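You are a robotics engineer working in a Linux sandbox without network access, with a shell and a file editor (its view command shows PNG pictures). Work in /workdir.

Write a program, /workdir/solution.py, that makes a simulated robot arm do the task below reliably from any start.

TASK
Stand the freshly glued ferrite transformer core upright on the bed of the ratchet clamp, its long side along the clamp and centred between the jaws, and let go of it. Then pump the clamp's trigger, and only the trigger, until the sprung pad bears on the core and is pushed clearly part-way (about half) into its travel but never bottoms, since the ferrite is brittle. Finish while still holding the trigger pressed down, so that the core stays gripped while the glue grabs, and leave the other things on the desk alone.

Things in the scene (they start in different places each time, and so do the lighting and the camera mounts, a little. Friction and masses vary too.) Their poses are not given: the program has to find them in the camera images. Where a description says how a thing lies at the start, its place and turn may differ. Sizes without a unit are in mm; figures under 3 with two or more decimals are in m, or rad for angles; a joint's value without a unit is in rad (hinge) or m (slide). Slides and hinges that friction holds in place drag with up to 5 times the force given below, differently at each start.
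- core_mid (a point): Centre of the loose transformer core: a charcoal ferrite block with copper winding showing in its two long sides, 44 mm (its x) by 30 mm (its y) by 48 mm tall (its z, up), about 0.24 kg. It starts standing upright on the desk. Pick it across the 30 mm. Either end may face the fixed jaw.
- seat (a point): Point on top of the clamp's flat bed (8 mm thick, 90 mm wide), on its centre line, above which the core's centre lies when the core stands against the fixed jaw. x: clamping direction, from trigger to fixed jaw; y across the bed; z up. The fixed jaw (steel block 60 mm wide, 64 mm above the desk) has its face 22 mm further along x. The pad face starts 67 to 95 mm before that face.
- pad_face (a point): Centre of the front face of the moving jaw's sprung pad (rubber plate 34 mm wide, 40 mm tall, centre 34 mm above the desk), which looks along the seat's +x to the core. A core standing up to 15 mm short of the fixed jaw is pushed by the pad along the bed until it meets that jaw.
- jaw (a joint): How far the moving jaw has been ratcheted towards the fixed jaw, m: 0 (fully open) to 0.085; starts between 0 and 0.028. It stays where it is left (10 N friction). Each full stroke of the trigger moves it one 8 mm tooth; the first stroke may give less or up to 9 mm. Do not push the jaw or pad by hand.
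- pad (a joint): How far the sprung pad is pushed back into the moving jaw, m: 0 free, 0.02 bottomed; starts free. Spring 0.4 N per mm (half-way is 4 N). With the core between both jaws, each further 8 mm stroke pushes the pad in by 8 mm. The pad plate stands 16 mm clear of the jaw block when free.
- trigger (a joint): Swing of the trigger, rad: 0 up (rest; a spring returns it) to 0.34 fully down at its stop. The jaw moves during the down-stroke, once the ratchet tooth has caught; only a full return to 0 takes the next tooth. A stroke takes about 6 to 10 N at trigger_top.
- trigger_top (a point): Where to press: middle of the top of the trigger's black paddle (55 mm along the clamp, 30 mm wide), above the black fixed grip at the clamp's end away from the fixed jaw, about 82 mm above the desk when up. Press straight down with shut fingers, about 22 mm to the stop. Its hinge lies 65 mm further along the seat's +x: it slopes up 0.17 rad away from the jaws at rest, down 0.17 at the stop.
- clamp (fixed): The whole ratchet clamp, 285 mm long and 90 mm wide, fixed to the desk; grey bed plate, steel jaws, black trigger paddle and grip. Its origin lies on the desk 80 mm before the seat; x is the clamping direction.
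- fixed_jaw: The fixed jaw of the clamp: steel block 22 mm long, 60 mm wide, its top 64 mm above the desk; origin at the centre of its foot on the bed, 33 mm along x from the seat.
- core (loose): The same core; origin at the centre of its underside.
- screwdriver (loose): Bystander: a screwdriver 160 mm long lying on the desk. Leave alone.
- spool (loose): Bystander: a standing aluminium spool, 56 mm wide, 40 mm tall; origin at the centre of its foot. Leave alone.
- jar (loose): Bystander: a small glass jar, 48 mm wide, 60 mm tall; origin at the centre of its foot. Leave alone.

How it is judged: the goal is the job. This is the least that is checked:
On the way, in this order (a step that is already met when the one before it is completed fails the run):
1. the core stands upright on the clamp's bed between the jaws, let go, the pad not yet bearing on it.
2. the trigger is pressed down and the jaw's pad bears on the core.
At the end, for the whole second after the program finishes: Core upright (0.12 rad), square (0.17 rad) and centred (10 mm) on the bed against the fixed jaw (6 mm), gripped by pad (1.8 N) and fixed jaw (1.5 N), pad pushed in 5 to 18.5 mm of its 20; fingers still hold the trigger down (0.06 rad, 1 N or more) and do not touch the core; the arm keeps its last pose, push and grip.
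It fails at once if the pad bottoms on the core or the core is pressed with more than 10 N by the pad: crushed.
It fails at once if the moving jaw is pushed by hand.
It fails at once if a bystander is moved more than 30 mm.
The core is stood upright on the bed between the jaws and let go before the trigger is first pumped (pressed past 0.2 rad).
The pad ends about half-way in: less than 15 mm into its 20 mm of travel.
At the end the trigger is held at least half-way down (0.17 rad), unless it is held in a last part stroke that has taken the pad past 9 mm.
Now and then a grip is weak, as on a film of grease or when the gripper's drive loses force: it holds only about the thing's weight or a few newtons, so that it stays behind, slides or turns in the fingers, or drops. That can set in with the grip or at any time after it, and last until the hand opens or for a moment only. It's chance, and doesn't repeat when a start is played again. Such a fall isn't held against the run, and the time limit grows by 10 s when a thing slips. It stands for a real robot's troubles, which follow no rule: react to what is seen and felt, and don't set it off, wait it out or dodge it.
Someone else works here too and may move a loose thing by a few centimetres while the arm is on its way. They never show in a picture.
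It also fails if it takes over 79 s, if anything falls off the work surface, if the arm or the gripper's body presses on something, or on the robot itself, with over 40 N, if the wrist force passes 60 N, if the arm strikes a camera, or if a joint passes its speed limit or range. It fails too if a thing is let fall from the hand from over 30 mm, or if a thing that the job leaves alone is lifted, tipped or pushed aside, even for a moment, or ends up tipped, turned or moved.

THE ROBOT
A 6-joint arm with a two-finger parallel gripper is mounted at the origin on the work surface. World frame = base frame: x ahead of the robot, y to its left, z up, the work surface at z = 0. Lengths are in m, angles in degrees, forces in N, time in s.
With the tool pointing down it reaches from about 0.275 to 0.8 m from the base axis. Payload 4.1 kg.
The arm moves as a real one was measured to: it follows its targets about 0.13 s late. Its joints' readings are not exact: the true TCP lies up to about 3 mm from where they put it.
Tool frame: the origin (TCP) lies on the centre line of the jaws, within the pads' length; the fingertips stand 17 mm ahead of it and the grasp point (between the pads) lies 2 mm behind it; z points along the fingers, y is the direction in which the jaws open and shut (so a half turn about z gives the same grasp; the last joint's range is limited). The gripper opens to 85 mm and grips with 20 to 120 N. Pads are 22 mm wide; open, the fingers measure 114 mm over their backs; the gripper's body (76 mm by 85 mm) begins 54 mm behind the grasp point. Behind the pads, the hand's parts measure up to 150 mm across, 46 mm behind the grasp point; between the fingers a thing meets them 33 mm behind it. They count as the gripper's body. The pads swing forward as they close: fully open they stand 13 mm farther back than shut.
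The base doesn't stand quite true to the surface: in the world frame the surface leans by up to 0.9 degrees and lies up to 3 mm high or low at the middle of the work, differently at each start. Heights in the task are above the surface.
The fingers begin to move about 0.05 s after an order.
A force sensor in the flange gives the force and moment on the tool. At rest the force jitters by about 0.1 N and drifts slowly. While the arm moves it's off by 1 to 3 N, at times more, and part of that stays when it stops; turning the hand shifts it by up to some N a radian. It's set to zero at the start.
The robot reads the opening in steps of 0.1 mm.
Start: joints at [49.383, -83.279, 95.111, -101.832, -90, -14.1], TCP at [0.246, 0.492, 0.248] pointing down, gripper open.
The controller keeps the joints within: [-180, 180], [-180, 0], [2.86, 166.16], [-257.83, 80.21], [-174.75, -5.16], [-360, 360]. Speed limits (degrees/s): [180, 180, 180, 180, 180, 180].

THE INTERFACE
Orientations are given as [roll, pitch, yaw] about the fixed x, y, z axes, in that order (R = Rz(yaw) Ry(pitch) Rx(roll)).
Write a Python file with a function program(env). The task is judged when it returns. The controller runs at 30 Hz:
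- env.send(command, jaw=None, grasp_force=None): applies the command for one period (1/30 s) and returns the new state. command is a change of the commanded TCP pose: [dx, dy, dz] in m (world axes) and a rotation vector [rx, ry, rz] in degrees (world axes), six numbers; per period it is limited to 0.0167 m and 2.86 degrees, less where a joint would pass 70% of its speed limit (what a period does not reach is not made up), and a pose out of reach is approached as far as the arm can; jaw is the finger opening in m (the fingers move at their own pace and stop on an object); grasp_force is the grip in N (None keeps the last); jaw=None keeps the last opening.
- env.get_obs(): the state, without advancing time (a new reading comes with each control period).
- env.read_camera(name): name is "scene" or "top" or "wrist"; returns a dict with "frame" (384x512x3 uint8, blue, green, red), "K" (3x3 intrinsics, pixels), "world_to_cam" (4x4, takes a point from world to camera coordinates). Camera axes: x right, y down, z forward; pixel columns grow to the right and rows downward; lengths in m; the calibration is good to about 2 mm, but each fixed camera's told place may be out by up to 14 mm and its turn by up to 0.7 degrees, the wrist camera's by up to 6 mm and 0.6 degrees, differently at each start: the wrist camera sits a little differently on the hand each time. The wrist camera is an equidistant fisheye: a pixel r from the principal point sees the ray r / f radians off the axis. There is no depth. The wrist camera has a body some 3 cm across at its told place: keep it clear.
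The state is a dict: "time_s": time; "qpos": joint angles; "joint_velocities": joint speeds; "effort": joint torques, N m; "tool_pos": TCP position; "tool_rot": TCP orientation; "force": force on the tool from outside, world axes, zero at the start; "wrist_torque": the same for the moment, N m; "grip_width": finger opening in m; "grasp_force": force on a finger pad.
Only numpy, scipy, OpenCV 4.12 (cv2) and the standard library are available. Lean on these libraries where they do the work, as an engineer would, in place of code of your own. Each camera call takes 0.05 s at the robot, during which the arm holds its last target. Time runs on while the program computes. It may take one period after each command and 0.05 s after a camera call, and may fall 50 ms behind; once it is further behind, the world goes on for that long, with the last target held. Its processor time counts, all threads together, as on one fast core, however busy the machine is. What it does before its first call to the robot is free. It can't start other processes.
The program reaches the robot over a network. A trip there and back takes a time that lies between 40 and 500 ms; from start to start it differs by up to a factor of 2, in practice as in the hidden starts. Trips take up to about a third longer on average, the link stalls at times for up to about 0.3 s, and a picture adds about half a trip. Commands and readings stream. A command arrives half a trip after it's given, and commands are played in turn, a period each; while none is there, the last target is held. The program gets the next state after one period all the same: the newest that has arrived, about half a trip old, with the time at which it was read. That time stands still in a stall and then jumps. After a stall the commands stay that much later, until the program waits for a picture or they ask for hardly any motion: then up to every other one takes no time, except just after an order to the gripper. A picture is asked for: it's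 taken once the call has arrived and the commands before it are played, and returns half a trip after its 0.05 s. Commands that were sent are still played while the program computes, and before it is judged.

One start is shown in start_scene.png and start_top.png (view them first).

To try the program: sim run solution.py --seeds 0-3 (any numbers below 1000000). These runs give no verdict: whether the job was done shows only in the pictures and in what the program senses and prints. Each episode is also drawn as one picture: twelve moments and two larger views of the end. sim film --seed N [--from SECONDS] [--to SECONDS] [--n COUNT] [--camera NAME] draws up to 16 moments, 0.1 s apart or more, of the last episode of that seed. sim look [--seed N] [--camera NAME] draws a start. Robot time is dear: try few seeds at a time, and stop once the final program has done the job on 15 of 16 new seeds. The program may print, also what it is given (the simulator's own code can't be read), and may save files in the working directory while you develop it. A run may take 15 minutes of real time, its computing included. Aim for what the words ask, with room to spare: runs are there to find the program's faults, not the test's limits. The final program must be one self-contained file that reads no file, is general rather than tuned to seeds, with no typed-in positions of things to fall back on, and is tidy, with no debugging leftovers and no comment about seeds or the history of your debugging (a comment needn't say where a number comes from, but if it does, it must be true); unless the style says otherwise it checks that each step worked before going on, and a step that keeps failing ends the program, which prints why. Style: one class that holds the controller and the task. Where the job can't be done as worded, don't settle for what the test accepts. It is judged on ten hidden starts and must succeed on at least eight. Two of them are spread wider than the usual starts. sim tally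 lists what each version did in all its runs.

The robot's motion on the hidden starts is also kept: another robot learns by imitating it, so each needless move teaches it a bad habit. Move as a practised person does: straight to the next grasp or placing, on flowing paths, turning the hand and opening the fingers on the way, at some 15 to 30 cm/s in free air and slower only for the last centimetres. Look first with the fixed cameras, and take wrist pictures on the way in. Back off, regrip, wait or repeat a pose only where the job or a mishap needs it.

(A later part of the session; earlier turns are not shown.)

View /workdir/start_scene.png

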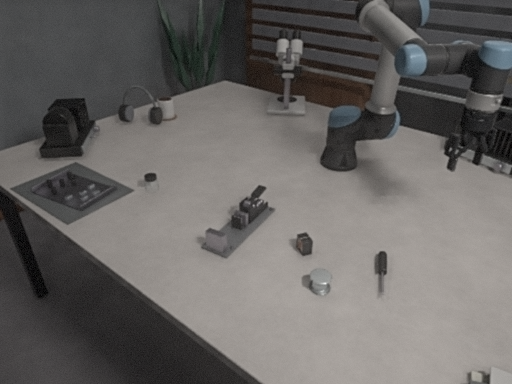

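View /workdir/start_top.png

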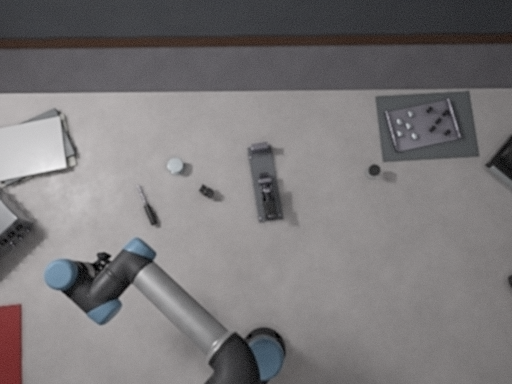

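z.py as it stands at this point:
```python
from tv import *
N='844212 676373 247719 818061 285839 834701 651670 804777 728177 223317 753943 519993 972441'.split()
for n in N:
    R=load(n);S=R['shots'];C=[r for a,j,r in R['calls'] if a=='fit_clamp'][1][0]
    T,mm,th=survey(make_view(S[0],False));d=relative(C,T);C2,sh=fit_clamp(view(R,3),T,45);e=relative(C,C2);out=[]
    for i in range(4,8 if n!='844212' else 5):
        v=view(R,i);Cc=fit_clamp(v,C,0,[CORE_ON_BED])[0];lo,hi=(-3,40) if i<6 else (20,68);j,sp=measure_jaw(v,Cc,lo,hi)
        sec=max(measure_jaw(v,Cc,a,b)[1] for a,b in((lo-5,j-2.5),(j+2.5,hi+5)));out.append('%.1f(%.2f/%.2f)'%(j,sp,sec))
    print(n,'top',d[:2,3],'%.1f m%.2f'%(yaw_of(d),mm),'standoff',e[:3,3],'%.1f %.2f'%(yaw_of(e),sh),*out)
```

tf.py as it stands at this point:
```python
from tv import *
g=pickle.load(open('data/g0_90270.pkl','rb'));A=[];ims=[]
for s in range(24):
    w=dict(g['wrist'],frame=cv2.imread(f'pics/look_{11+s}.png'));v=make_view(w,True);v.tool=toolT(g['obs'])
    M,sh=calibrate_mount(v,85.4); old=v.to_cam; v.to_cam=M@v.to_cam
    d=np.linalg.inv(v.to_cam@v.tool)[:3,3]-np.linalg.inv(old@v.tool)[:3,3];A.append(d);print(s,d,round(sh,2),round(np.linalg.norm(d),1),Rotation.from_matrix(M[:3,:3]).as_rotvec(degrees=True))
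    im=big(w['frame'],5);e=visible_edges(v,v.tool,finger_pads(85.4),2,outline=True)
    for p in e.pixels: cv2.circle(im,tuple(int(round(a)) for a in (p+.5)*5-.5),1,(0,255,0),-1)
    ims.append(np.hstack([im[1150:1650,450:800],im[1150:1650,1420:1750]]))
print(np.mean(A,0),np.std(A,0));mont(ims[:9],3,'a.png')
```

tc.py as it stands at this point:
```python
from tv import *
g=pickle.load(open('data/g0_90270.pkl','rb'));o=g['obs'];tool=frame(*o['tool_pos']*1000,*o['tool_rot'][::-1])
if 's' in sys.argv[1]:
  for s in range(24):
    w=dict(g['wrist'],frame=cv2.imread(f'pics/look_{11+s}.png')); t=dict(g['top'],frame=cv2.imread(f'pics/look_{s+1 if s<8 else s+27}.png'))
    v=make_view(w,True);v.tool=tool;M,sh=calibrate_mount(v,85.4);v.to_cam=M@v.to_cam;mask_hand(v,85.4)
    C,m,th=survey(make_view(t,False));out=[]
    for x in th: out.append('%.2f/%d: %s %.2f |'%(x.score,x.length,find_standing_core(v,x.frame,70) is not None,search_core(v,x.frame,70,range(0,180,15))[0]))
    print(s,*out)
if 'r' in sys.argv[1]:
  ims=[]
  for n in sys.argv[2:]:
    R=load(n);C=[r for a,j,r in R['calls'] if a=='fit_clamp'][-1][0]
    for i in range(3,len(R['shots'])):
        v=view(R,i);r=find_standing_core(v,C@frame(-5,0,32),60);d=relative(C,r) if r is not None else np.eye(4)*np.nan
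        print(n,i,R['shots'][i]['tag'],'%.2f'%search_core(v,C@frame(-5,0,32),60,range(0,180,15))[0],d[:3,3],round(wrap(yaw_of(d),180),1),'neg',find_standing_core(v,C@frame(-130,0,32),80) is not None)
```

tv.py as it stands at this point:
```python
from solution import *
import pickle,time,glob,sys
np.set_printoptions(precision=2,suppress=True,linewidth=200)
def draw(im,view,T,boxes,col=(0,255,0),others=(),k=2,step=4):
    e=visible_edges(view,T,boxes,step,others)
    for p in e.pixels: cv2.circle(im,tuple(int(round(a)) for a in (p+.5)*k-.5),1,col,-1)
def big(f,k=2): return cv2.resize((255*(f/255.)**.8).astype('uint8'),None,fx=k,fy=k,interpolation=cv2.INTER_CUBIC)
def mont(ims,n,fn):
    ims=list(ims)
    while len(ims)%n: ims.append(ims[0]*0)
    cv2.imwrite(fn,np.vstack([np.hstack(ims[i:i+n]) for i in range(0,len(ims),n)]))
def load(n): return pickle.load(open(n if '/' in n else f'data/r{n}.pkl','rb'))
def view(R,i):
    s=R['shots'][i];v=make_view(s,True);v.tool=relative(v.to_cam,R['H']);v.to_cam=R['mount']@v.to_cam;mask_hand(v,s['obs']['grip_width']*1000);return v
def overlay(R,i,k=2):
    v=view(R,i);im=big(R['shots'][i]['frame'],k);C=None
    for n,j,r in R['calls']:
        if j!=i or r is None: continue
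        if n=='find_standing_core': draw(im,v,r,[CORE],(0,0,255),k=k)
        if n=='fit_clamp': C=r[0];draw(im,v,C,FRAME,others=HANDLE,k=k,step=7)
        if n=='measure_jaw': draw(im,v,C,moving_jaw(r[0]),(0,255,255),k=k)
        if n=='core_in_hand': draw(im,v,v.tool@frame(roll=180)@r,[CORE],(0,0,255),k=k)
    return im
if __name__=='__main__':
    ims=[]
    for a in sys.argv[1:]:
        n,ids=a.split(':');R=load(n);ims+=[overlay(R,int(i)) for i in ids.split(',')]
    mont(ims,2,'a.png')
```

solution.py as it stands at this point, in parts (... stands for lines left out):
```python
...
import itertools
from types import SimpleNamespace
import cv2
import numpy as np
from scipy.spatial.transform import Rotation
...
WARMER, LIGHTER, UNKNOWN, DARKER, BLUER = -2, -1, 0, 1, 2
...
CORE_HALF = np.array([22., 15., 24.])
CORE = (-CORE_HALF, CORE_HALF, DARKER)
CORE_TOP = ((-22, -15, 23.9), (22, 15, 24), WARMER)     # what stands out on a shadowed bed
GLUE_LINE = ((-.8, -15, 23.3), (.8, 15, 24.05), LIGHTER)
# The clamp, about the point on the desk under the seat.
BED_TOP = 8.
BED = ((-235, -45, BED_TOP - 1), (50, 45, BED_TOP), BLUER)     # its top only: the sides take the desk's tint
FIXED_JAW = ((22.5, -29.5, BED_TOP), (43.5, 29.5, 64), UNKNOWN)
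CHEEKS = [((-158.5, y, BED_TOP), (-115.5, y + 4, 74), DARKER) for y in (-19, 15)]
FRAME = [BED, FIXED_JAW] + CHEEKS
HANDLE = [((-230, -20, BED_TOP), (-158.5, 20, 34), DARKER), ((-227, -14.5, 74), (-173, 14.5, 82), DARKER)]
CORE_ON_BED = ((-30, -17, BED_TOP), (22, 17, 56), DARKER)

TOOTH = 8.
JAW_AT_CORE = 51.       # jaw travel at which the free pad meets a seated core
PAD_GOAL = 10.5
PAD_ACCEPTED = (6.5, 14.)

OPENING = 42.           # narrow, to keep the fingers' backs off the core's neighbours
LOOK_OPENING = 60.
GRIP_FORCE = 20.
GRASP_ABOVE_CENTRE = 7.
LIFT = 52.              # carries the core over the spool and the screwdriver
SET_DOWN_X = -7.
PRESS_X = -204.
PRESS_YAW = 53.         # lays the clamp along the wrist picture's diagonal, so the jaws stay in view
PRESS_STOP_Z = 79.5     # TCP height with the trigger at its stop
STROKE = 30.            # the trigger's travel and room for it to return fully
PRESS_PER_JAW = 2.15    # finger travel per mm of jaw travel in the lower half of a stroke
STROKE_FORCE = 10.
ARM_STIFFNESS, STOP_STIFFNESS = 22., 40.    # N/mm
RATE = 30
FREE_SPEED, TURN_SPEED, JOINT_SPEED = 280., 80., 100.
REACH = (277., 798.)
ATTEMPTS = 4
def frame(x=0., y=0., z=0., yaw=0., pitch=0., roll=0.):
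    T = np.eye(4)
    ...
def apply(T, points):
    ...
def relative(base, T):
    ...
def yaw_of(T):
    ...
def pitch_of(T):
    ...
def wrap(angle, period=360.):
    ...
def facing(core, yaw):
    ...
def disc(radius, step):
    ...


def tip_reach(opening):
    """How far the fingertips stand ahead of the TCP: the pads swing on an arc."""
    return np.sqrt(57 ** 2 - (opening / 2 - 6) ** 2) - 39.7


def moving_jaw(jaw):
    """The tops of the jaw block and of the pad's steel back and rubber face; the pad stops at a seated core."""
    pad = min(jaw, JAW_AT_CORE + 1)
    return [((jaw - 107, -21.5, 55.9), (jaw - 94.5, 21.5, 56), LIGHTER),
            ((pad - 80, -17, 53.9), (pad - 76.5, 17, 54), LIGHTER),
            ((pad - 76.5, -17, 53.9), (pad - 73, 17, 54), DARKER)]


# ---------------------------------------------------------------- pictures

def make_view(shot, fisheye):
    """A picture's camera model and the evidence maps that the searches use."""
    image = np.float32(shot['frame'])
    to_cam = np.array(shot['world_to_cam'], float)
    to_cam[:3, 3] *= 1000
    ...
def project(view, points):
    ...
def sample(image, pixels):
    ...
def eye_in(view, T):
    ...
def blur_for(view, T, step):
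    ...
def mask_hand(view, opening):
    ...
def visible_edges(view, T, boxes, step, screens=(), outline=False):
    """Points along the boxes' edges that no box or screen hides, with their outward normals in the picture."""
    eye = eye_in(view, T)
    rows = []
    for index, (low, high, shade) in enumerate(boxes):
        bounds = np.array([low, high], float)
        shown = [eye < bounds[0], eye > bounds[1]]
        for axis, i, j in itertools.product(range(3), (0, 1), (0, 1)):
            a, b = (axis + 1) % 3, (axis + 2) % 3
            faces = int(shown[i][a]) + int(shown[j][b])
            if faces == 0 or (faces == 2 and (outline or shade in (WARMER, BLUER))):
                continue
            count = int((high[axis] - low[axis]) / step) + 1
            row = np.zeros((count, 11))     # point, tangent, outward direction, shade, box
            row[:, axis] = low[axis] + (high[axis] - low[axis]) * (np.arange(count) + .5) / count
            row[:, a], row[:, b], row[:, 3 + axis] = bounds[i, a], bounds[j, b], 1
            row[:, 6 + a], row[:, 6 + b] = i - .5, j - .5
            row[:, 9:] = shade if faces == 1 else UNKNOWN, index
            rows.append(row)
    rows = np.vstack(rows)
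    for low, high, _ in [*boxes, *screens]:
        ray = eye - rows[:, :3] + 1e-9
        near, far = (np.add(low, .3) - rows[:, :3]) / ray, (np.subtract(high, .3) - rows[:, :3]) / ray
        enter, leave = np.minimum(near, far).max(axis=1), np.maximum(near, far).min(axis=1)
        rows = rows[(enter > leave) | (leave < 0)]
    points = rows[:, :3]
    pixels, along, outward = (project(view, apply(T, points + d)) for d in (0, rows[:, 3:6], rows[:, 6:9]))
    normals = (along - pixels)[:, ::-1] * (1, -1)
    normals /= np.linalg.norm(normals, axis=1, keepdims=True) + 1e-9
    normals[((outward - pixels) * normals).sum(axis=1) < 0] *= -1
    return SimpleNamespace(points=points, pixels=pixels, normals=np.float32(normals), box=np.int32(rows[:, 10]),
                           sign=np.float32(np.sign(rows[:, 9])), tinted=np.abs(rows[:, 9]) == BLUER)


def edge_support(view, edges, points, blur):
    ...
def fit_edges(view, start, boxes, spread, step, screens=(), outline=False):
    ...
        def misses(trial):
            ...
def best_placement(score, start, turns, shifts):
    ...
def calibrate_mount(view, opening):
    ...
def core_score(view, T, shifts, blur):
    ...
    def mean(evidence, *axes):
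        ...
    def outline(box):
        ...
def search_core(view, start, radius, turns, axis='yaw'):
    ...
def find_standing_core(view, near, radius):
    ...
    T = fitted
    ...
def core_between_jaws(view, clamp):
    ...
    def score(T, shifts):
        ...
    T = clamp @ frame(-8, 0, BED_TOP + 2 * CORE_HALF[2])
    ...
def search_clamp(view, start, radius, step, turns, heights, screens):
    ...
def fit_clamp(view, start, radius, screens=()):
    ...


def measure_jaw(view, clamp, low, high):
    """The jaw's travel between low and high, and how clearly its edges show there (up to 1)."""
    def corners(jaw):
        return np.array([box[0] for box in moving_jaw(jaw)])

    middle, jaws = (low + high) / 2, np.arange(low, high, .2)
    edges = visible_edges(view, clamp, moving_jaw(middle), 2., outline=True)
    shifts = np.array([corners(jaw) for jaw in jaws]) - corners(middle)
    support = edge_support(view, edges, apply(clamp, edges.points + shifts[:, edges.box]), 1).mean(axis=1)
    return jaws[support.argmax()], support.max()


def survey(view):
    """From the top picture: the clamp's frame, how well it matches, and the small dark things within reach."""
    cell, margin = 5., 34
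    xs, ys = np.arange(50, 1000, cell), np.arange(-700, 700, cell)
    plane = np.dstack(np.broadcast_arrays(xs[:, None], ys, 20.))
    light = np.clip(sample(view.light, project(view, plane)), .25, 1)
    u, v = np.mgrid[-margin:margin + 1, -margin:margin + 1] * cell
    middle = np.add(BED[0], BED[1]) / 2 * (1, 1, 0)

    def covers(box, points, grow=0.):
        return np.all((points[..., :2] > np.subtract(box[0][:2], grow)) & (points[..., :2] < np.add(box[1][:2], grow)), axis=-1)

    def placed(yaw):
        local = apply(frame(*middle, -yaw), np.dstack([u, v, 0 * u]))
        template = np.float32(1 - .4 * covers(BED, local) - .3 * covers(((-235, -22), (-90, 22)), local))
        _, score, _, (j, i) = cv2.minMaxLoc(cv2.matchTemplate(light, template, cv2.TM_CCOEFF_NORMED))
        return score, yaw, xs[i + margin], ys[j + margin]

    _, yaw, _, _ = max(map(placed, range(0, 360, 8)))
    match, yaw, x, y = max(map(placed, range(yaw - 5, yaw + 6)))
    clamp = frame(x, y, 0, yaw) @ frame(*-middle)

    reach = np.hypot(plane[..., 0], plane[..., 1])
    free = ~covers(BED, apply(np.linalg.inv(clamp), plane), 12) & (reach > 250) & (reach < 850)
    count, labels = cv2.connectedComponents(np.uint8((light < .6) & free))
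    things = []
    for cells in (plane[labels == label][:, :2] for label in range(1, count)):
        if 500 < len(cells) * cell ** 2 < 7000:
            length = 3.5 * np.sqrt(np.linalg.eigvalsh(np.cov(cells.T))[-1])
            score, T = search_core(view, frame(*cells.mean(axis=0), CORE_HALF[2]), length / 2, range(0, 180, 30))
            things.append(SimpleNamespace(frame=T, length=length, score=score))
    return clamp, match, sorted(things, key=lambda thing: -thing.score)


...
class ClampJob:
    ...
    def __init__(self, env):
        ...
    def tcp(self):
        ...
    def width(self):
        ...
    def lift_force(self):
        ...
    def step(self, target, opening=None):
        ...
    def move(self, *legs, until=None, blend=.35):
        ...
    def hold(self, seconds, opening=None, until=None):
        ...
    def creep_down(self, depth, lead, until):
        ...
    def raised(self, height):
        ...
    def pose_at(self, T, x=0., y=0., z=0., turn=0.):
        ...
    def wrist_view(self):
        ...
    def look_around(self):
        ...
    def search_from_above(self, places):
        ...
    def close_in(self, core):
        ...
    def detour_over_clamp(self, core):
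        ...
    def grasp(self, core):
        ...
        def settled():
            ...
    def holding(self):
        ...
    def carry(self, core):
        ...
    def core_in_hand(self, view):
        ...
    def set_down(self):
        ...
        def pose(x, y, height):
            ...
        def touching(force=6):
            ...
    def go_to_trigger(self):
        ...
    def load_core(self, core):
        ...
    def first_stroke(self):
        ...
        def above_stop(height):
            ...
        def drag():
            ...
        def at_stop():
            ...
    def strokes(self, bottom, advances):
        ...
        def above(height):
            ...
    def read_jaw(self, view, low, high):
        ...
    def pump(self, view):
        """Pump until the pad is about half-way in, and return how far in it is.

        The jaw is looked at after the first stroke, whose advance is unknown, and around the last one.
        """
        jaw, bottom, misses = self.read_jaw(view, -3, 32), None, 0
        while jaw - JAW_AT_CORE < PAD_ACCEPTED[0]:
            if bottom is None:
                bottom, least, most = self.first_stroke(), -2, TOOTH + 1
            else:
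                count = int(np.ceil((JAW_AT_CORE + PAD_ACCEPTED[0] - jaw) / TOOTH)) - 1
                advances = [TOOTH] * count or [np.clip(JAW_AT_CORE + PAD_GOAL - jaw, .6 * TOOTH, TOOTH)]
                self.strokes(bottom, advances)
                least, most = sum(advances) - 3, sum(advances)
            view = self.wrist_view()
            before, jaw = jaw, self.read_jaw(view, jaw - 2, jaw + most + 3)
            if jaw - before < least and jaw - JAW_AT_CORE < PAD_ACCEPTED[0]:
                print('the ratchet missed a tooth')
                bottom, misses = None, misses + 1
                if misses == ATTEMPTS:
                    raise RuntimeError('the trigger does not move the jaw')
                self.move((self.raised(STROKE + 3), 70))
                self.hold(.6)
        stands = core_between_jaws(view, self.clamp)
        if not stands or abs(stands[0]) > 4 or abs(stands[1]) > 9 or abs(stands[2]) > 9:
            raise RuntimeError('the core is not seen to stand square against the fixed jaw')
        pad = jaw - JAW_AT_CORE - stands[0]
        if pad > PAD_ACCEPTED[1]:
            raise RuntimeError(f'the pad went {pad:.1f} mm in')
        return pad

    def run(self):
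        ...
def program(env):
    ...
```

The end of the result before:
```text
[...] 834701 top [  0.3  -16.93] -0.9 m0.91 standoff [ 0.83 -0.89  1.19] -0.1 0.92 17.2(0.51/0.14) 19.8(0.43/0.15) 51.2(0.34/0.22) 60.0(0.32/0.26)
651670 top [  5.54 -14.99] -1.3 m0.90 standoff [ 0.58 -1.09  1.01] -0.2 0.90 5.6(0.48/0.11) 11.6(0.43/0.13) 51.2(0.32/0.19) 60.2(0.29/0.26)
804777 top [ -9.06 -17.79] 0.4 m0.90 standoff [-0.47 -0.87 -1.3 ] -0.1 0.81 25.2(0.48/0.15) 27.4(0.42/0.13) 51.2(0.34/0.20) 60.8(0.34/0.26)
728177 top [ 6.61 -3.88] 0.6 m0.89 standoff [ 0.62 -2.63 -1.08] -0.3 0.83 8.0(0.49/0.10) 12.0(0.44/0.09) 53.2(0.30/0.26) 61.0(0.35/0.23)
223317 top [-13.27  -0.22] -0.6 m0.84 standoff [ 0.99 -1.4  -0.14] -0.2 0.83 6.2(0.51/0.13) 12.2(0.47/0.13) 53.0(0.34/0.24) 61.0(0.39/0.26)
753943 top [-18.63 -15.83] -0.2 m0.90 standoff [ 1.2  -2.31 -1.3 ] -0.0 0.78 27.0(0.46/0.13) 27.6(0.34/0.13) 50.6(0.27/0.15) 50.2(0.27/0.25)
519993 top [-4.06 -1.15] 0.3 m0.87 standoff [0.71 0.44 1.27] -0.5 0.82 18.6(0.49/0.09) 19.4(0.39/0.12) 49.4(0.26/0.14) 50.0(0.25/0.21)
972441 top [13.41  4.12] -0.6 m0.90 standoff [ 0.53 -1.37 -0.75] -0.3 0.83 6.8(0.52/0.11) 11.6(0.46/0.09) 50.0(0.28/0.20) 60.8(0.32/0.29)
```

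```bash
cd /workdir; cat > z.py <<'E'
from tv import *
import solution as so
N='844212 676373 247719 818061 285839 834701 651670 804777 728177 223317 753943 519993 972441'.split()
def prof(v,C,box,lo,hi,outline,top=False):
    e=visible_edges(v,C@frame((lo+hi)/2),box,2.,outline=outline);js=np.arange(lo,hi,.2);s=edge_support(v,e,apply(C,e.points+np.outer(js,(1,0,0))[:,None]),1)
    if top: s=s[:,e.points[:,2]>53]
    s=s.mean(1);k=s.argmax();return '%.1f(%.2f/%.2f)'%(js[k],s[k],s[np.abs(js-js[k])>2.5].max())
M={'signed':([((-107,-21.5,55.9),(-94.5,21.5,56),LIGHTER)],True,False),'top':([((-107,-21.5,8),(-94.5,21.5,56),0)],False,True),'all':([((-107,-21.5,8),(-94.5,21.5,56),0)],False,False),'pad':(moving_jaw(0)[1:],True,False)}
for n in N:
    R=load(n);S=R['shots'];C=[r for a,j,r in R['calls'] if a=='fit_clamp'][1][0]
    V=[view(R,i) for i in range(4,8 if n!='844212' else 5)];Cs=[fit_clamp(v,C,0,[CORE_ON_BED])[0] for v in V]
    for k,(b,o,t) in M.items(): print(n,'%6s'%k,*[prof(v,c,b,*((-3,40) if i<2 else(20,68)),o,t) for i,(v,c) in enumerate(zip(V,Cs))])
g=pickle.load(open('data/g0_90270.pkl','rb'))
for s in range(24):
    v=make_view(dict(g['top'],frame=cv2.imread(f'pics/look_{s+1 if s<8 else s+27}.png')),False);T,m,_=survey(v);o=[]
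    for F in (T,T@frame(-185,0,0,180)):
        me=lambda xs,ys,z:sample(v.light,project(v,apply(F,list(itertools.product(xs,ys,[z]))))).mean()
        o+=[me(range(-225,-160,5),(-8,0,8),75),me(range(-225,-160,5),(-38,-33,33,38),8)]
    print(s,round(yaw_of(T)),np.array(o))
E
OMP_NUM_THREADS=1 python3 z.py
```

```text
844212 signed 21.8(0.53/0.22)
844212    top 21.8(0.51/0.46)
844212    all 21.4(0.32/0.31)
844212    pad 20.4(0.55/0.32)
676373 signed 10.0(0.43/0.17) 12.4(0.35/0.16) 52.2(0.38/0.16) 60.2(0.43/0.24)
676373    top 10.0(0.41/0.35) 12.2(0.39/0.38) 65.2(0.44/0.43) 60.0(0.45/0.28)
676373    all 9.8(0.24/0.19) 24.6(0.25/0.23) 65.2(0.25/0.24) 60.0(0.25/0.16)
676373    pad 8.8(0.57/0.18) 11.0(0.57/0.15) 49.2(0.47/0.31) 43.4(0.50/0.48)
247719 signed 0.4(0.48/0.23) 4.2(0.43/0.21) 52.6(0.47/0.21) 60.6(0.48/0.24)
247719    top 0.4(0.48/0.36) 4.0(0.44/0.41) 52.4(0.48/0.47) 60.6(0.48/0.30)
247719    all 0.4(0.29/0.20) 16.6(0.29/0.28) 52.6(0.29/0.25) 60.6(0.29/0.18)
247719    pad -0.4(0.62/0.22) 3.2(0.62/0.21) 50.4(0.39/0.31) 44.0(0.51/0.41)
818061 signed 20.0(0.44/0.18) 28.4(0.39/0.05) 52.4(0.40/0.19) 60.4(0.43/0.23)
818061    top 20.0(0.42/0.38) 28.2(0.40/0.38) 64.0(0.43/0.41) 60.4(0.42/0.28)
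818061    all 32.2(0.25/0.22) 28.2(0.23/0.20) 52.4(0.26/0.22) 60.4(0.27/0.15)
818061    pad 19.0(0.59/0.26) 27.0(0.48/0.27) 50.0(0.42/0.27) 43.6(0.45/0.43)
285839 signed 16.2(0.56/0.21) 20.6(0.52/0.17) 53.0(0.50/0.14) 61.0(0.51/0.20)
285839    top 16.2(0.54/0.41) 20.6(0.51/0.43) 52.8(0.49/0.41) 60.8(0.49/0.30)
285839    all 16.0(0.33/0.29) 20.4(0.32/0.24) 53.0(0.29/0.21) 60.8(0.30/0.18)
285839    pad 15.4(0.61/0.27) 19.4(0.49/0.25) 50.6(0.37/0.27) 44.4(0.45/0.38)
834701 signed 17.8(0.46/0.20) 20.2(0.37/0.19) 52.0(0.37/0.22) 60.0(0.38/0.21)
834701    top 17.8(0.45/0.40) 32.6(0.41/0.38) 52.0(0.39/0.39) 60.0(0.40/0.26)
834701    all 30.4(0.26/0.24) 32.6(0.23/0.22) 64.0(0.23/0.23) 60.0(0.24/0.15)
834701    pad 17.0(0.59/0.28) 19.4(0.52/0.29) 50.4(0.42/0.32) 43.8(0.47/0.45)
651670 signed 6.2(0.45/0.20) 12.2(0.35/0.15) 52.2(0.35/0.19) 60.2(0.38/0.22)
651670    top 6.2(0.44/0.33) 12.0(0.38/0.38) 52.2(0.42/0.40) 60.2(0.44/0.28)
651670    all 6.2(0.23/0.17) 12.0(0.22/0.22) 52.2(0.24/0.21) 60.2(0.27/0.17)
651670    pad 5.4(0.56/0.16) 11.2(0.57/0.13) 50.4(0.42/0.27) 43.8(0.46/0.45)
804777 signed 26.0(0.52/0.11) 28.2(0.47/0.06) 52.6(0.50/0.17) 60.8(0.50/0.22)
804777    top 26.0(0.52/0.41) 28.2(0.46/0.34) 52.4(0.49/0.46) 60.8(0.48/0.28)
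804777    all 26.0(0.31/0.29) 28.2(0.25/0.20) 52.4(0.29/0.26) 60.4(0.29/0.18)
804777    pad 24.8(0.51/0.28) 27.0(0.48/0.27) 50.2(0.43/0.31) 44.2(0.49/0.44)
728177 signed 8.6(0.47/0.24) 12.8(0.45/0.18) 53.2(0.48/0.11) 61.0(0.48/0.21)
728177    top 8.4(0.47/0.35) 12.6(0.45/0.36) 53.0(0.47/0.42) 61.0(0.47/0.27)
728177    all 8.4(0.30/0.19) 12.6(0.27/0.21) 53.0(0.28/0.23) 61.0(0.30/0.17)
728177    pad 7.8(0.54/0.13) 11.8(0.49/0.10) 50.4(0.37/0.28) 44.6(0.44/0.39)
223317 signed 6.6(0.49/0.20) 12.8(0.42/0.15) 53.0(0.41/0.18) 61.0(0.46/0.22)
223317    top 6.6(0.47/0.35) 12.8(0.41/0.40) 64.6(0.40/0.40) 60.8(0.44/0.26)
223317    all 6.6(0.25/0.18) 25.4(0.25/0.22) 52.8(0.24/0.21) 60.6(0.26/0.15)
223317    pad 5.8(0.59/0.17) 11.8(0.58/0.15) 50.6(0.41/0.28) 44.2(0.48/0.42)
753943 signed 27.6(0.41/0.10) 28.4(0.35/0.04) 52.2(0.36/0.20) 60.4(0.39/0.23)
753943    top 27.6(0.41/0.33) 28.4(0.38/0.27) 65.6(0.39/0.39) 60.2(0.39/0.26)
753943    all 27.6(0.26/0.23) 28.4(0.25/0.18) 52.2(0.25/0.23) 60.2(0.26/0.16)
753943    pad 26.8(0.53/0.22) 27.0(0.45/0.26) 49.8(0.42/0.28) 43.6(0.45/0.45)
519993 signed 19.4(0.50/0.20) 20.4(0.46/0.19) 52.6(0.44/0.14) 60.4(0.44/0.26)
519993    top 19.4(0.50/0.39) 20.4(0.46/0.37) 65.6(0.46/0.43) 60.2(0.44/0.29)
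519993    all 19.4(0.34/0.26) 20.6(0.29/0.23) 52.6(0.29/0.26) 60.4(0.29/0.20)
519993    pad 18.2(0.54/0.23) 19.0(0.47/0.27) 49.4(0.40/0.27) 50.0(0.41/0.41)
972441 signed 7.6(0.52/0.29) 12.2(0.39/0.21) 52.6(0.44/0.16) 60.8(0.46/0.26)
972441    top 7.6(0.52/0.38) 12.2(0.39/0.36) 65.8(0.45/0.43) 60.8(0.44/0.29)
972441    all 7.2(0.30/0.21) 12.2(0.25/0.22) 65.8(0.25/0.24) 60.8(0.24/0.18)
972441    pad 6.6(0.57/0.13) 11.4(0.56/0.15) 49.8(0.43/0.26) 44.4(0.43/0.43)
0 -23 [0.34 0.6  0.66 0.65]
1 -160 [0.39 0.53 0.38 0.54]
2 -19 [0.26 0.5  0.57 0.56]
3 4 [0.34 0.54 0.62 0.6 ]
4 -17 [0.32 0.55 0.63 0.63]
5 -9 [0.29 0.48 0.48 0.51]
6 -4 [0.4  0.58 0.6  0.57]
7 -17 [0.3  0.52 0.61 0.57]
8 14 [0.3  0.51 0.59 0.54]
9 14 [0.34 0.53 0.52 0.53]
10 -14 [0.41 0.57 0.63 0.6 ]
11 -21 [0.29 0.51 0.62 0.57]
12 -14 [0.32 0.54 0.57 0.6 ]
13 -9 [0.42 0.58 0.64 0.63]
14 17 [0.31 0.48 0.47 0.53]
15 -17 [0.41 0.56 0.63 0.59]
16 -10 [0.33 0.52 0.52 0.56]
17 -7 [0.39 0.56 0.64 0.66]
18 -17 [0.27 0.51 0.56 0.55]
19 -19 [0.37 0.59 0.62 0.57]
20 1 [0.31 0.52 0.62 0.59]
21 -19 [0.4  0.6  0.64 0.61]
22 8 [0.3  0.55 0.55 0.55]
23 -18 [0.29 0.55 0.62 0.6 ]
```

```bash
cd /workdir; for s in $(seq 24 47); do sim look --seed $s --camera top; done | tail -1; cat > z.py <<'E'
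from tv import *
g=pickle.load(open('data/g0_90270.pkl','rb'));A=[];B=[]
xs,ys=np.arange(-262,78,2.5)+1,np.arange(-70,71,2.5)
for s in range(48):
    v=make_view(dict(g['top'],frame=cv2.imread(f'pics/look_{s+1 if s<8 else s+27 if s<24 else s+63}.png')),False);T,m,th=survey(v)
    if abs(yaw_of(T))>90: print('flip',s);T=T@frame(-185,0,0,180)
    P=project(v,apply(T,np.dstack(np.broadcast_arrays(xs[:,None],ys,20.))));A.append(sample(v.light,P));B.append(sample(v.cues,P)[...,1])
    if s>=24: print(s,round(yaw_of(T)),round(m,2),[(round(float(t.score),2),int(t.length),np.int32(t.frame[:2,3]).tolist()) for t in th])
A=np.array(A);B=np.array(B);np.save('AB.npy',[A,B])
f=lambda a:cv2.resize(np.uint8(np.clip(a,0,255)),None,fx=3,fy=3)
cv2.imwrite('a.png',np.vstack([np.hstack([f(a*250) for a in [A.mean(0),*A[:9]]]),np.hstack([f(220+a*200) for a in [B.mean(0),*B[:9]]])]))
E
OMP_NUM_THREADS=1 python3 z.py
```

View /workdir/a.png

```text
picture: /workdir/pics/look_110.png
flip 1
24 -1 0.85 [(0.55, 42, [547, 126]), (0.55, 79, [471, 442]), (0.44, 38, [492, -426])]
25 -4 0.81 [(0.52, 40, [467, 80]), (0.45, 80, [433, 393]), (0.36, 36, [532, -389])]
26 10 0.9 [(0.61, 58, [465, 231]), (0.54, 80, [465, 353]), (0.43, 37, [551, -382])]
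27 -9 0.89 [(0.62, 55, [546, 193]), (0.58, 80, [468, 388]), (0.42, 35, [607, -398])]
28 -21 0.88 [(0.57, 80, [489, 352]), (0.56, 72, [379, 299]), (0.43, 36, [510, -388])]
29 -9 0.91 [(1.0, 67, [450, 186]), (0.61, 80, [392, 349]), (0.44, 38, [599, -425])]
30 5 0.9 [(0.65, 72, [625, 342]), (0.47, 84, [453, 362]), (0.46, 38, [614, -436]), (0.11, 71, [93, 254])]
31 -3 0.79 [(0.77, 60, [514, 68]), (0.61, 83, [548, 366]), (0.47, 39, [475, -418])]
32 -9 0.9 [(0.9, 60, [429, 200]), (0.6, 79, [476, 403]), (0.51, 40, [528, -468])]
33 -12 0.87 [(0.7, 52, [458, 132]), (0.54, 75, [481, 407]), (0.46, 38, [554, -482])]
34 1 0.89 [(0.55, 47, [576, 234]), (0.5, 69, [524, 340]), (0.34, 38, [522, -454])]
35 22 0.89 [(0.56, 53, [535, 273]), (0.41, 75, [444, 381]), (0.41, 38, [506, -434])]
36 -3 0.9 [(0.73, 54, [490, 220]), (0.54, 82, [424, 417]), (0.45, 36, [469, -402])]
37 12 0.93 [(0.78, 50, [426, 97]), (0.67, 77, [432, 322]), (0.47, 36, [512, -384])]
38 7 0.87 [(0.69, 54, [542, 226]), (0.53, 84, [445, 445]), (0.4, 36, [503, -385])]
39 -9 0.91 [(0.65, 56, [554, 245]), (0.54, 79, [490, 429]), (0.51, 39, [553, -401])]
40 -20 0.92 [(1.1, 55, [460, 280]), (0.55, 78, [453, 381]), (0.41, 38, [496, -417])]
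41 18 0.84 [(0.49, 85, [417, 386]), (0.43, 47, [621, 148]), (0.24, 32, [609, -379])]
42 10 0.89 [(0.58, 53, [416, 168]), (0.49, 84, [384, 361]), (0.33, 34, [505, -391])]
43 16 0.86 [(0.68, 67, [412, 258]), (0.64, 82, [430, 379]), (0.49, 40, [498, -379])]
44 21 0.81 [(0.76, 68, [568, 190]), (0.55, 84, [476, 398]), (0.47, 38, [587, -371]), (0.32, 38, [737, 221])]
45 16 0.9 [(0.66, 47, [471, 159]), (0.59, 75, [518, 371]), (0.42, 36, [572, -421])]
46 7 0.86 [(0.65, 53, [573, 83]), (0.58, 82, [480, 411]), (0.33, 34, [488, -412]), (0.32, 42, [686, 133])]
47 -18 0.88 [(0.75, 51, [586, 262]), (0.6, 79, [494, 401]), (0.45, 38, [544, -348])]
```

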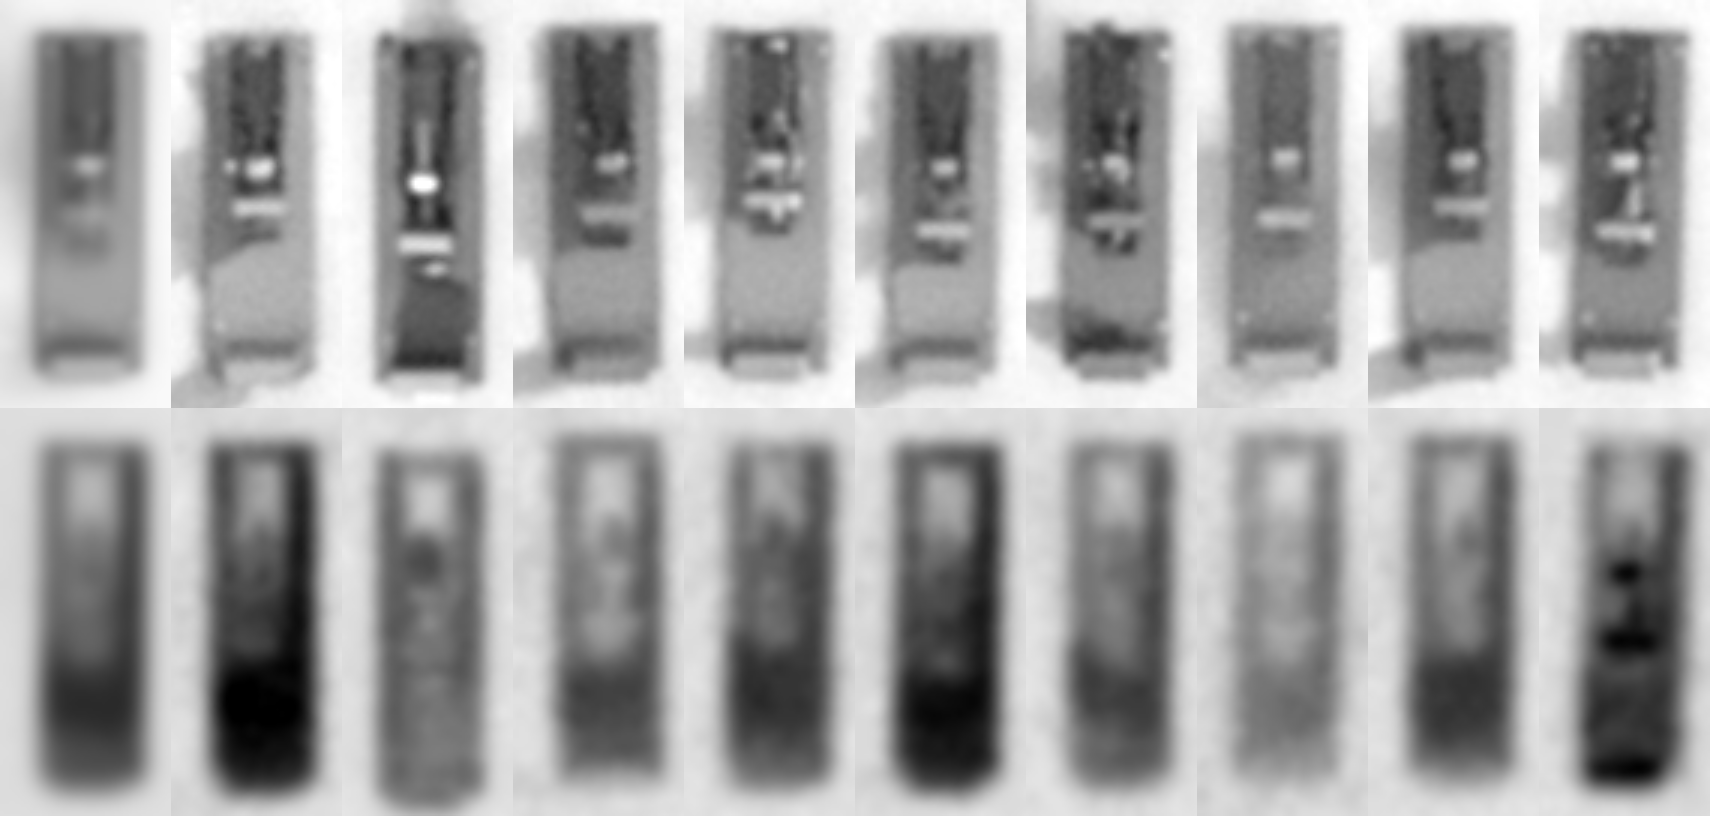

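```bash
cd /workdir; python3 - <<'E'
s=open('solution.py').read()
def rep(a,b):
    global s
    assert s.count(a)==1,(s.count(a),a); s=s.replace(a,b)
def between(a,b,new):
    global s
    i=s.index(a);j=s.index(b,i);s=s[:i]+new+s[j:]
between("def moving_jaw","# ---------------------------------------------------------------- pictures","")
rep("CORE_ON_BED = (","JAW_TOP = ((-106.1, -21.5, 55.9), (-93.6, 21.5, 56), LIGHTER)   # of the moving jaw's block, fully open\nCORE_ON_BED = (")
between("    def corners(jaw):","    return jaws[support.argmax()]","""    middle, jaws = (low + high) / 2, np.arange(low, high, .2)
    edges = visible_edges(view, clamp @ frame(middle), [JAW_TOP], 2., outline=True)
    support = edge_support(view, edges, apply(clamp, edges.points + jaws[:, None, None] * (1, 0, 0)), 1).mean(axis=1)
""")
rep("row = np.zeros((count, 11))     # point, tangent, outward direction, shade, box","row = np.zeros((count, 10))     # point, tangent, outward direction, shade")
rep("row[:, 9:] = shade if faces == 1 else UNKNOWN, index","row[:, 9] = shade if faces == 1 else UNKNOWN")
rep("for index, (low, high, shade) in enumerate(boxes):","for low, high, shade in boxes:")
rep(", box=np.int32(rows[:, 10]),",",")
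rep("""    _, yaw, _, _ = max(map(placed, range(0, 360, 8)))
    match, yaw, x, y = max(map(placed, range(yaw - 5, yaw + 6)))
    clamp = frame(x, y, 0, yaw) @ frame(*-middle)
""","""    def right_way_round(T):
        \"\"\"The paddle is warmer than the bed beside it, and the fixed jaw's top is lighter than the paddle.\"\"\"
        def mean(image, *axes):
            return sample(image, project(view, apply(T, list(itertools.product(*axes))))).mean()

        warmth, along = view.cues[..., 1].copy(), range(-220, -175, 5)
        return (mean(warmth, along, (-5, 5), [80]) - mean(warmth, along, (-30, 30), [BED_TOP])
                + mean(view.light, (29, 33, 37), (-15, 0, 15), [64]) - mean(view.light, along, (-5, 5), [80]))

    _, yaw, _, _ = max(map(placed, range(0, 360, 8)))
    match, yaw, x, y = max(map(placed, range(yaw - 5, yaw + 6)))
    clamp = max((frame(x, y, 0, yaw + turn) @ frame(*-middle) for turn in (0, 180)), key=right_way_round)
    view.info=[right_way_round(frame(x, y, 0, yaw_of(clamp) + turn) @ frame(*-middle)) for turn in (0, 180)]
""")
rep("pad = jaw - JAW_AT_CORE - stands[0]","pad = jaw - JAW_AT_CORE")
open('solution.py','w').write(s)
E
sed -i 's/moving_jaw(r\[0\]),/[JAW_TOP],/; s/if n==.measure_jaw.: draw(im,v,C,/if n=="measure_jaw": draw(im,v,C@frame(r[0]),/' tv.py
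cat > z.py <<'E'
from tv import *
g=pickle.load(open('data/g0_90270.pkl','rb'));o=[]
for s in range(48):
    v=make_view(dict(g['top'],frame=cv2.imread(f'pics/look_{s+1 if s<8 else s+27 if s<24 else s+63}.png')),False);T,m,th=survey(v);o.append((yaw_of(T),*v.info))
print(np.array(o).T)
N='844212 676373 247719 818061 285839 834701 651670 804777 728177 223317 753943 519993 972441'.split()
for n in N:
    R=load(n);S=R['shots'];C=[r for a,j,r in R['calls'] if a=='fit_clamp'][1][0]
    T,mm,th=survey(make_view(S[0],False));d=relative(C,T);C2,sh=fit_clamp(view(R,3),T,45);e=relative(C,C2);out=[]
    for i in range(4,8 if n!='844212' else 5):
        v=view(R,i);Cc=fit_clamp(v,C,0,[CORE_ON_BED])[0];lo,hi=(-3,40) if i<6 else (2,68);out.append('%.1f(%.2f)'%measure_jaw(v,Cc,lo,hi))
    print(n,'top',d[:2,3],'%.1f m%.2f'%(yaw_of(d),mm),'standoff',e[:3,3],'%.1f %.2f'%(yaw_of(e),sh),*out)
E
OMP_NUM_THREADS=1 python3 z.py; sed -i '/view.info=/d' solution.py
cat > fault.py <<'E'

# ---- injected grip faults: (start after the lift begins in periods, duration in periods, opening)
import os as _os
_k = int(open('fault_idx').read()); 
_FAULT = [(0, 22, .033), (30, 10, .033), (28, 3, .032), ('set_down', 9, 10, .033)][_k]
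_send = _Env.send; _st = dict(n=-1)
def _fsend(s, c, jaw=None, grasp_force=None):
    f, names = _sys._getframe(), []
    while f: names.append(f.f_code.co_name); f = f.f_back
    where = _FAULT[0] if isinstance(_FAULT[0], str) else 'carry'; a, d, w = _FAULT[-3:]
    if _st['n'] >= 0 or where in names: _st['n'] += 1
    if _st['n'] == a: jaw = w; print('%.1f FAULT' % _J.state['time_s'])
    if _st['n'] == a + d and jaw is None: jaw = 0.
    return _send(s, c, jaw=jaw, grasp_force=grasp_force)
_Env.send = _fsend
ClampJob.pump = lambda self, view: 0.
E
cat solution.py devtail.py fault.py > devf.py
for k in 0 1 2 3; do echo $k > fault_idx; sim run devf.py --seeds $((14+k)) | cut -c1-170; done
```

```text
[[-23.    20.   -19.     4.   -17.    -9.    -4.   -17.    14.    14.   -14.   -21.   -14.    -9.    17.   -17.   -10.    -7.   -17.   -19.     1.   -19.     8.   -18.    -1.    -4.    10.    -9.
  -21.    -9.     5.    -3.    -9.   -12.     1.    22.    -3.    12.     7.    -9.   -20.    18.    10.    16.    21.    16.     7.   -18.  ]
 [  0.8    0.42   0.58   0.53   0.7    0.51   0.6    0.59   0.56   0.55   0.61   0.82   0.49   0.54   0.53   0.48   0.52   0.54   0.61   0.46   0.69   0.49   0.91   0.77   0.64   0.49   0.5    0.64
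    0.77   0.57   0.4    0.55   0.55   0.66   0.62   0.41   0.56   0.68   0.63   0.86   0.72   0.57   0.4    0.55   0.51   0.6    0.7    0.77]
 [ -0.31  -0.03  -0.2   -0.13  -0.24  -0.09  -0.12  -0.19  -0.32  -0.06  -0.32  -0.23  -0.19  -0.14  -0.1   -0.08  -0.09  -0.12  -0.31  -0.15  -0.3   -0.17  -0.2   -0.39  -0.33  -0.    -0.1   -0.41
   -0.33  -0.39   0.02  -0.09  -0.15  -0.16  -0.1    0.03  -0.19  -0.27  -0.02  -0.33  -0.15  -0.14   0.08  -0.08   0.01  -0.26  -0.23  -0.41]]
844212 top [-18.97  18.04] -0.4 m0.84 standoff [ 1.13 -0.9   1.26] -0.2 0.84 21.0(0.53)
676373 top [ 5.66 -4.31] -1.0 m0.90 standoff [ 0.17 -0.87  0.42] -0.7 0.82 9.0(0.43) 11.4(0.35) 51.2(0.38) 59.2(0.43)
247719 top [ -6.46 -22.98] 0.6 m0.87 standoff [ 0.07 -1.18 -0.34] -0.4 0.85 -0.6(0.48) 3.2(0.42) 51.8(0.47) 59.8(0.48)
818061 top [-12.48 -13.69] -1.7 m0.87 standoff [ 1.18 -0.94  1.37] -0.4 0.89 19.0(0.44) 27.4(0.39) 51.6(0.41) 59.6(0.43)
285839 top [-3.44 -9.29] 0.5 m0.90 standoff [-0.05  0.03 -0.04] -0.4 0.88 15.2(0.56) 19.8(0.52) 52.0(0.50) 60.0(0.51)
834701 top [  0.3  -16.93] -0.9 m0.91 standoff [ 0.83 -0.89  1.19] -0.1 0.92 16.8(0.46) 19.4(0.37) 51.2(0.37) 59.2(0.38)
651670 top [  5.54 -14.99] -1.3 m0.90 standoff [ 0.58 -1.09  1.01] -0.2 0.90 5.4(0.45) 11.2(0.35) 51.2(0.35) 59.4(0.38)
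804777 top [ -9.06 -17.79] 0.4 m0.90 standoff [-0.47 -0.87 -1.3 ] -0.1 0.81 25.0(0.52) 27.4(0.46) 51.6(0.50) 60.0(0.50)
728177 top [ 6.61 -3.88] 0.6 m0.89 standoff [ 0.62 -2.63 -1.08] -0.3 0.83 7.6(0.47) 11.8(0.45) 52.2(0.48) 60.2(0.48)
223317 top [-13.27  -0.22] -0.6 m0.84 standoff [ 0.99 -1.4  -0.14] -0.2 0.83 5.8(0.49) 11.8(0.42) 52.2(0.41) 60.0(0.46)
753943 top [-18.63 -15.83] -0.2 m0.90 standoff [ 1.2  -2.31 -1.3 ] -0.0 0.78 26.8(0.41) 27.6(0.35) 51.4(0.36) 59.4(0.39)
519993 top [-4.06 -1.15] 0.3 m0.87 standoff [0.71 0.44 1.27] -0.5 0.82 18.4(0.50) 19.6(0.46) 51.6(0.44) 59.4(0.44)
972441 top [13.41  4.12] -0.6 m0.90 standoff [ 0.53 -1.37 -0.75] -0.3 0.83 6.6(0.52) 11.4(0.39) 51.8(0.44) 60.0(0.45)
seed 14: ran (14.8 s, 0.43 s of it while the program computed)
  peaks (forces smoothed over 0.04 s; joint_speed as a share of its limit): {'wrist_N': 11.15, 'joint_speed': 0.53}
  printed:
      0.3 find_standing_core [593.7 148.9  23.3] y20.6 p-0.1 | in clamp [ 59.4 196.6  23.3] y2.6 p-0.1
      2.9 find_standing_core [594.1 144.9  21.9] y18.0 p-0.1 | in clamp [ 58.6 192.6  21.9] y-0.0 p-0.1
      4.1 grasp True w 29.7 f 21.1
    4.1 FAULT
    the core slipped out of the fingers
      6.2 find_standing_core [594.6 146.4  22.7] y17.9 p-0.1 | in clamp [ 59.4 193.9  22.7] y-0.1 p-0.1
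      7.1 find_standing_core [594.3 145.1  22.3] y18.2 p-0.1 | in clamp [ 58.8 192.8  22.3] y0.2 p-0.1
      8.3 grasp True w 29.7 f 22.1
      9.7 fit_clamp [603.1 -65.1  -0.4] y16.5 p-0.1 d[ 2.1 -9.8 -0.4] y-1.5 p-0.1 share 0.83
      9.7 core_in_hand [-0.8 -0.1 -8. ] y-0.1 p-0.5
     11.7 creep_down True at [-6.1  0.1 39.4]
     13.4 fit_clamp [602.2 -64.5  -1. ] y17.0 p-0.4 d[-0.6  0.8 -0.6] y0.5 p-0.3 share 0.85
     13.4 core_between_jaws [-3.3  1.2 -1. ]
    done: the pad is 0.0 mm in and the trigger is held down
    data/r104708.pkl
seed 14 drawn, picture: /workdir/pics/film_18_14.png
1 run
seed 15: ran (16.39 s, 0.54 s of it while the program computed)
  peaks (forces smoothed over 0.04 s; joint_speed as a share of its limit): {'wrist_N': 13.76, 'joint_speed': 0.42}
  printed:
      0.4 find_standing_core [517.4 125.6  24. ] y92.7 p-0.1 | in clamp [-146.9  156.4   24. ] y112.7 p-0.1
      2.8 find_standing_core [518.5 123.2  19.9] y89.2 p0.0 | in clamp [-145.   154.6   19.9] y109.2 p0.0
      4.1 grasp True w 29.7 f 22.7
    5.1 FAULT
    the core slipped out of the fingers
      7.0 find_standing_core [575.6  87.9  22.3] y48.2 p0.1 | in clamp [-79.3 140.9  22.3] y68.2 p0.1
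      8.3 find_standing_core [576.   86.8  20.5] y48.5 p0.1 | in clamp [-78.5 140.   20.5] y68.5 p0.1
      9.7 grasp True w 29.7 f 23.7
     11.7 fit_clamp [610.1 -70.6  -6.4] y-21.0 p0.7 d[ 7.3  3.8 -6.4] y-1.0 p0.7 share 0.89
     11.7 core_in_hand [-0.2  0.1 -6.8] y0.1 p0.4
     13.3 creep_down True at [-6.8 -0.1 40.3]
     15.0 fit_clamp [609.2 -68.9  -7.4] y-20.1 p0.5 d[-1.4  1.3 -1.1] y0.9 p-0.2 share 0.79
     15.0 core_between_jaws [-4.3  0.  -1. ]
    done: the pad is 0.0 mm in and the trigger is held down
    data/r366081.pkl
seed 15 drawn, picture: /workdir/pics/film_19_15.png
1 run
seed 16: ran (15.32 s, 0.56 s of it while the program computed)
  peaks (forces smoothed over 0.04 s; joint_speed as a share of its limit): {'wrist_N': 6.95, 'joint_speed': 0.49}; upsets: ['core was moved 20 mm at 1.9 s']
  printed:
      0.3 find_standing_core [571.4 150.5  25.1] y94.0 p-0.1 | in clamp [-83.5 389.5  25.1] y101.0 p-0.1
      2.9 find_standing_core [587.8 148.7  23.3] y89.4 p0.2 | in clamp [-67.  389.7  23.3] y96.4 p0.2
      4.1 grasp True w 29.7 f 23.3
    5.1 FAULT
    the core slipped out of the fingers
      6.5 find_standing_core [601.6  24.4  24.8] y50.0 p0.2 | in clamp [-38.2 268.   24.8] y57.0 p0.2
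      7.4 find_standing_core [601.4  23.7  24. ] y49.7 p0.2 | in clamp [-38.3 267.3  24. ] y56.7 p0.2
      8.7 grasp True w 29.7 f 20.8
     10.4 fit_clamp [ 622.4 -224.4    2. ] y-6.6 p0.4 d[12.8 23.6  2. ] y0.4 p0.4 share 0.83
     10.4 core_in_hand [-0.8  0.1 -7.5] y-0.0 p-0.2
     12.1 creep_down True at [-6.3 -0.  39.4]
     13.9 fit_clamp [ 622.4 -223.7    2.2] y-6.5 p-0.1 d[-0.1  0.7  0.3] y0.1 p-0.4 share 0.86
     13.9 core_between_jaws [-4.   0.8 -0. ]
    done: the pad is 0.0 mm in and the trigger is held down
    data/r124442.pkl
seed 16 drawn, picture: /workdir/pics/film_20_16.png
1 run
seed 17: ran (11.53 s, 0.47 s of it while the program computed)
  peaks (forces smoothed over 0.04 s; joint_speed as a share of its limit): {'wrist_N': 5.54, 'joint_speed': 0.35}
  printed:
      0.3 find_standing_core [433.6 133.6  24.1] y129.8 p-0.1 | in clamp [-191.1  254.7   24.1] y135.8 p-0.1
      2.5 find_standing_core [430.  139.7  22.3] y-48.4 p0.0 | in clamp [-195.3  260.4   22.3] y-42.4 p0.0
      3.7 grasp True w 29.7 f 22.5
      5.6 fit_clamp [ 621.  -145.9   -1.7] y-6.2 p0.1 d[24.6 -3.7 -1.7] y-0.2 p0.1 share 0.86
      5.6 core_in_hand [-0.4  0.2 -6.2] y-0.0 p-0.1
    5.9 FAULT
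      7.1 creep_down True at [-6.9 -0.2 42.3]
    the core slipped out of the fingers
      8.2 find_standing_core None
     10.1 find_standing_core None
    stopped: the core is not to be seen standing upright
    data/r324366.pkl
seed 17 drawn, picture: /workdir/pics/film_21_17.png
1 run
```

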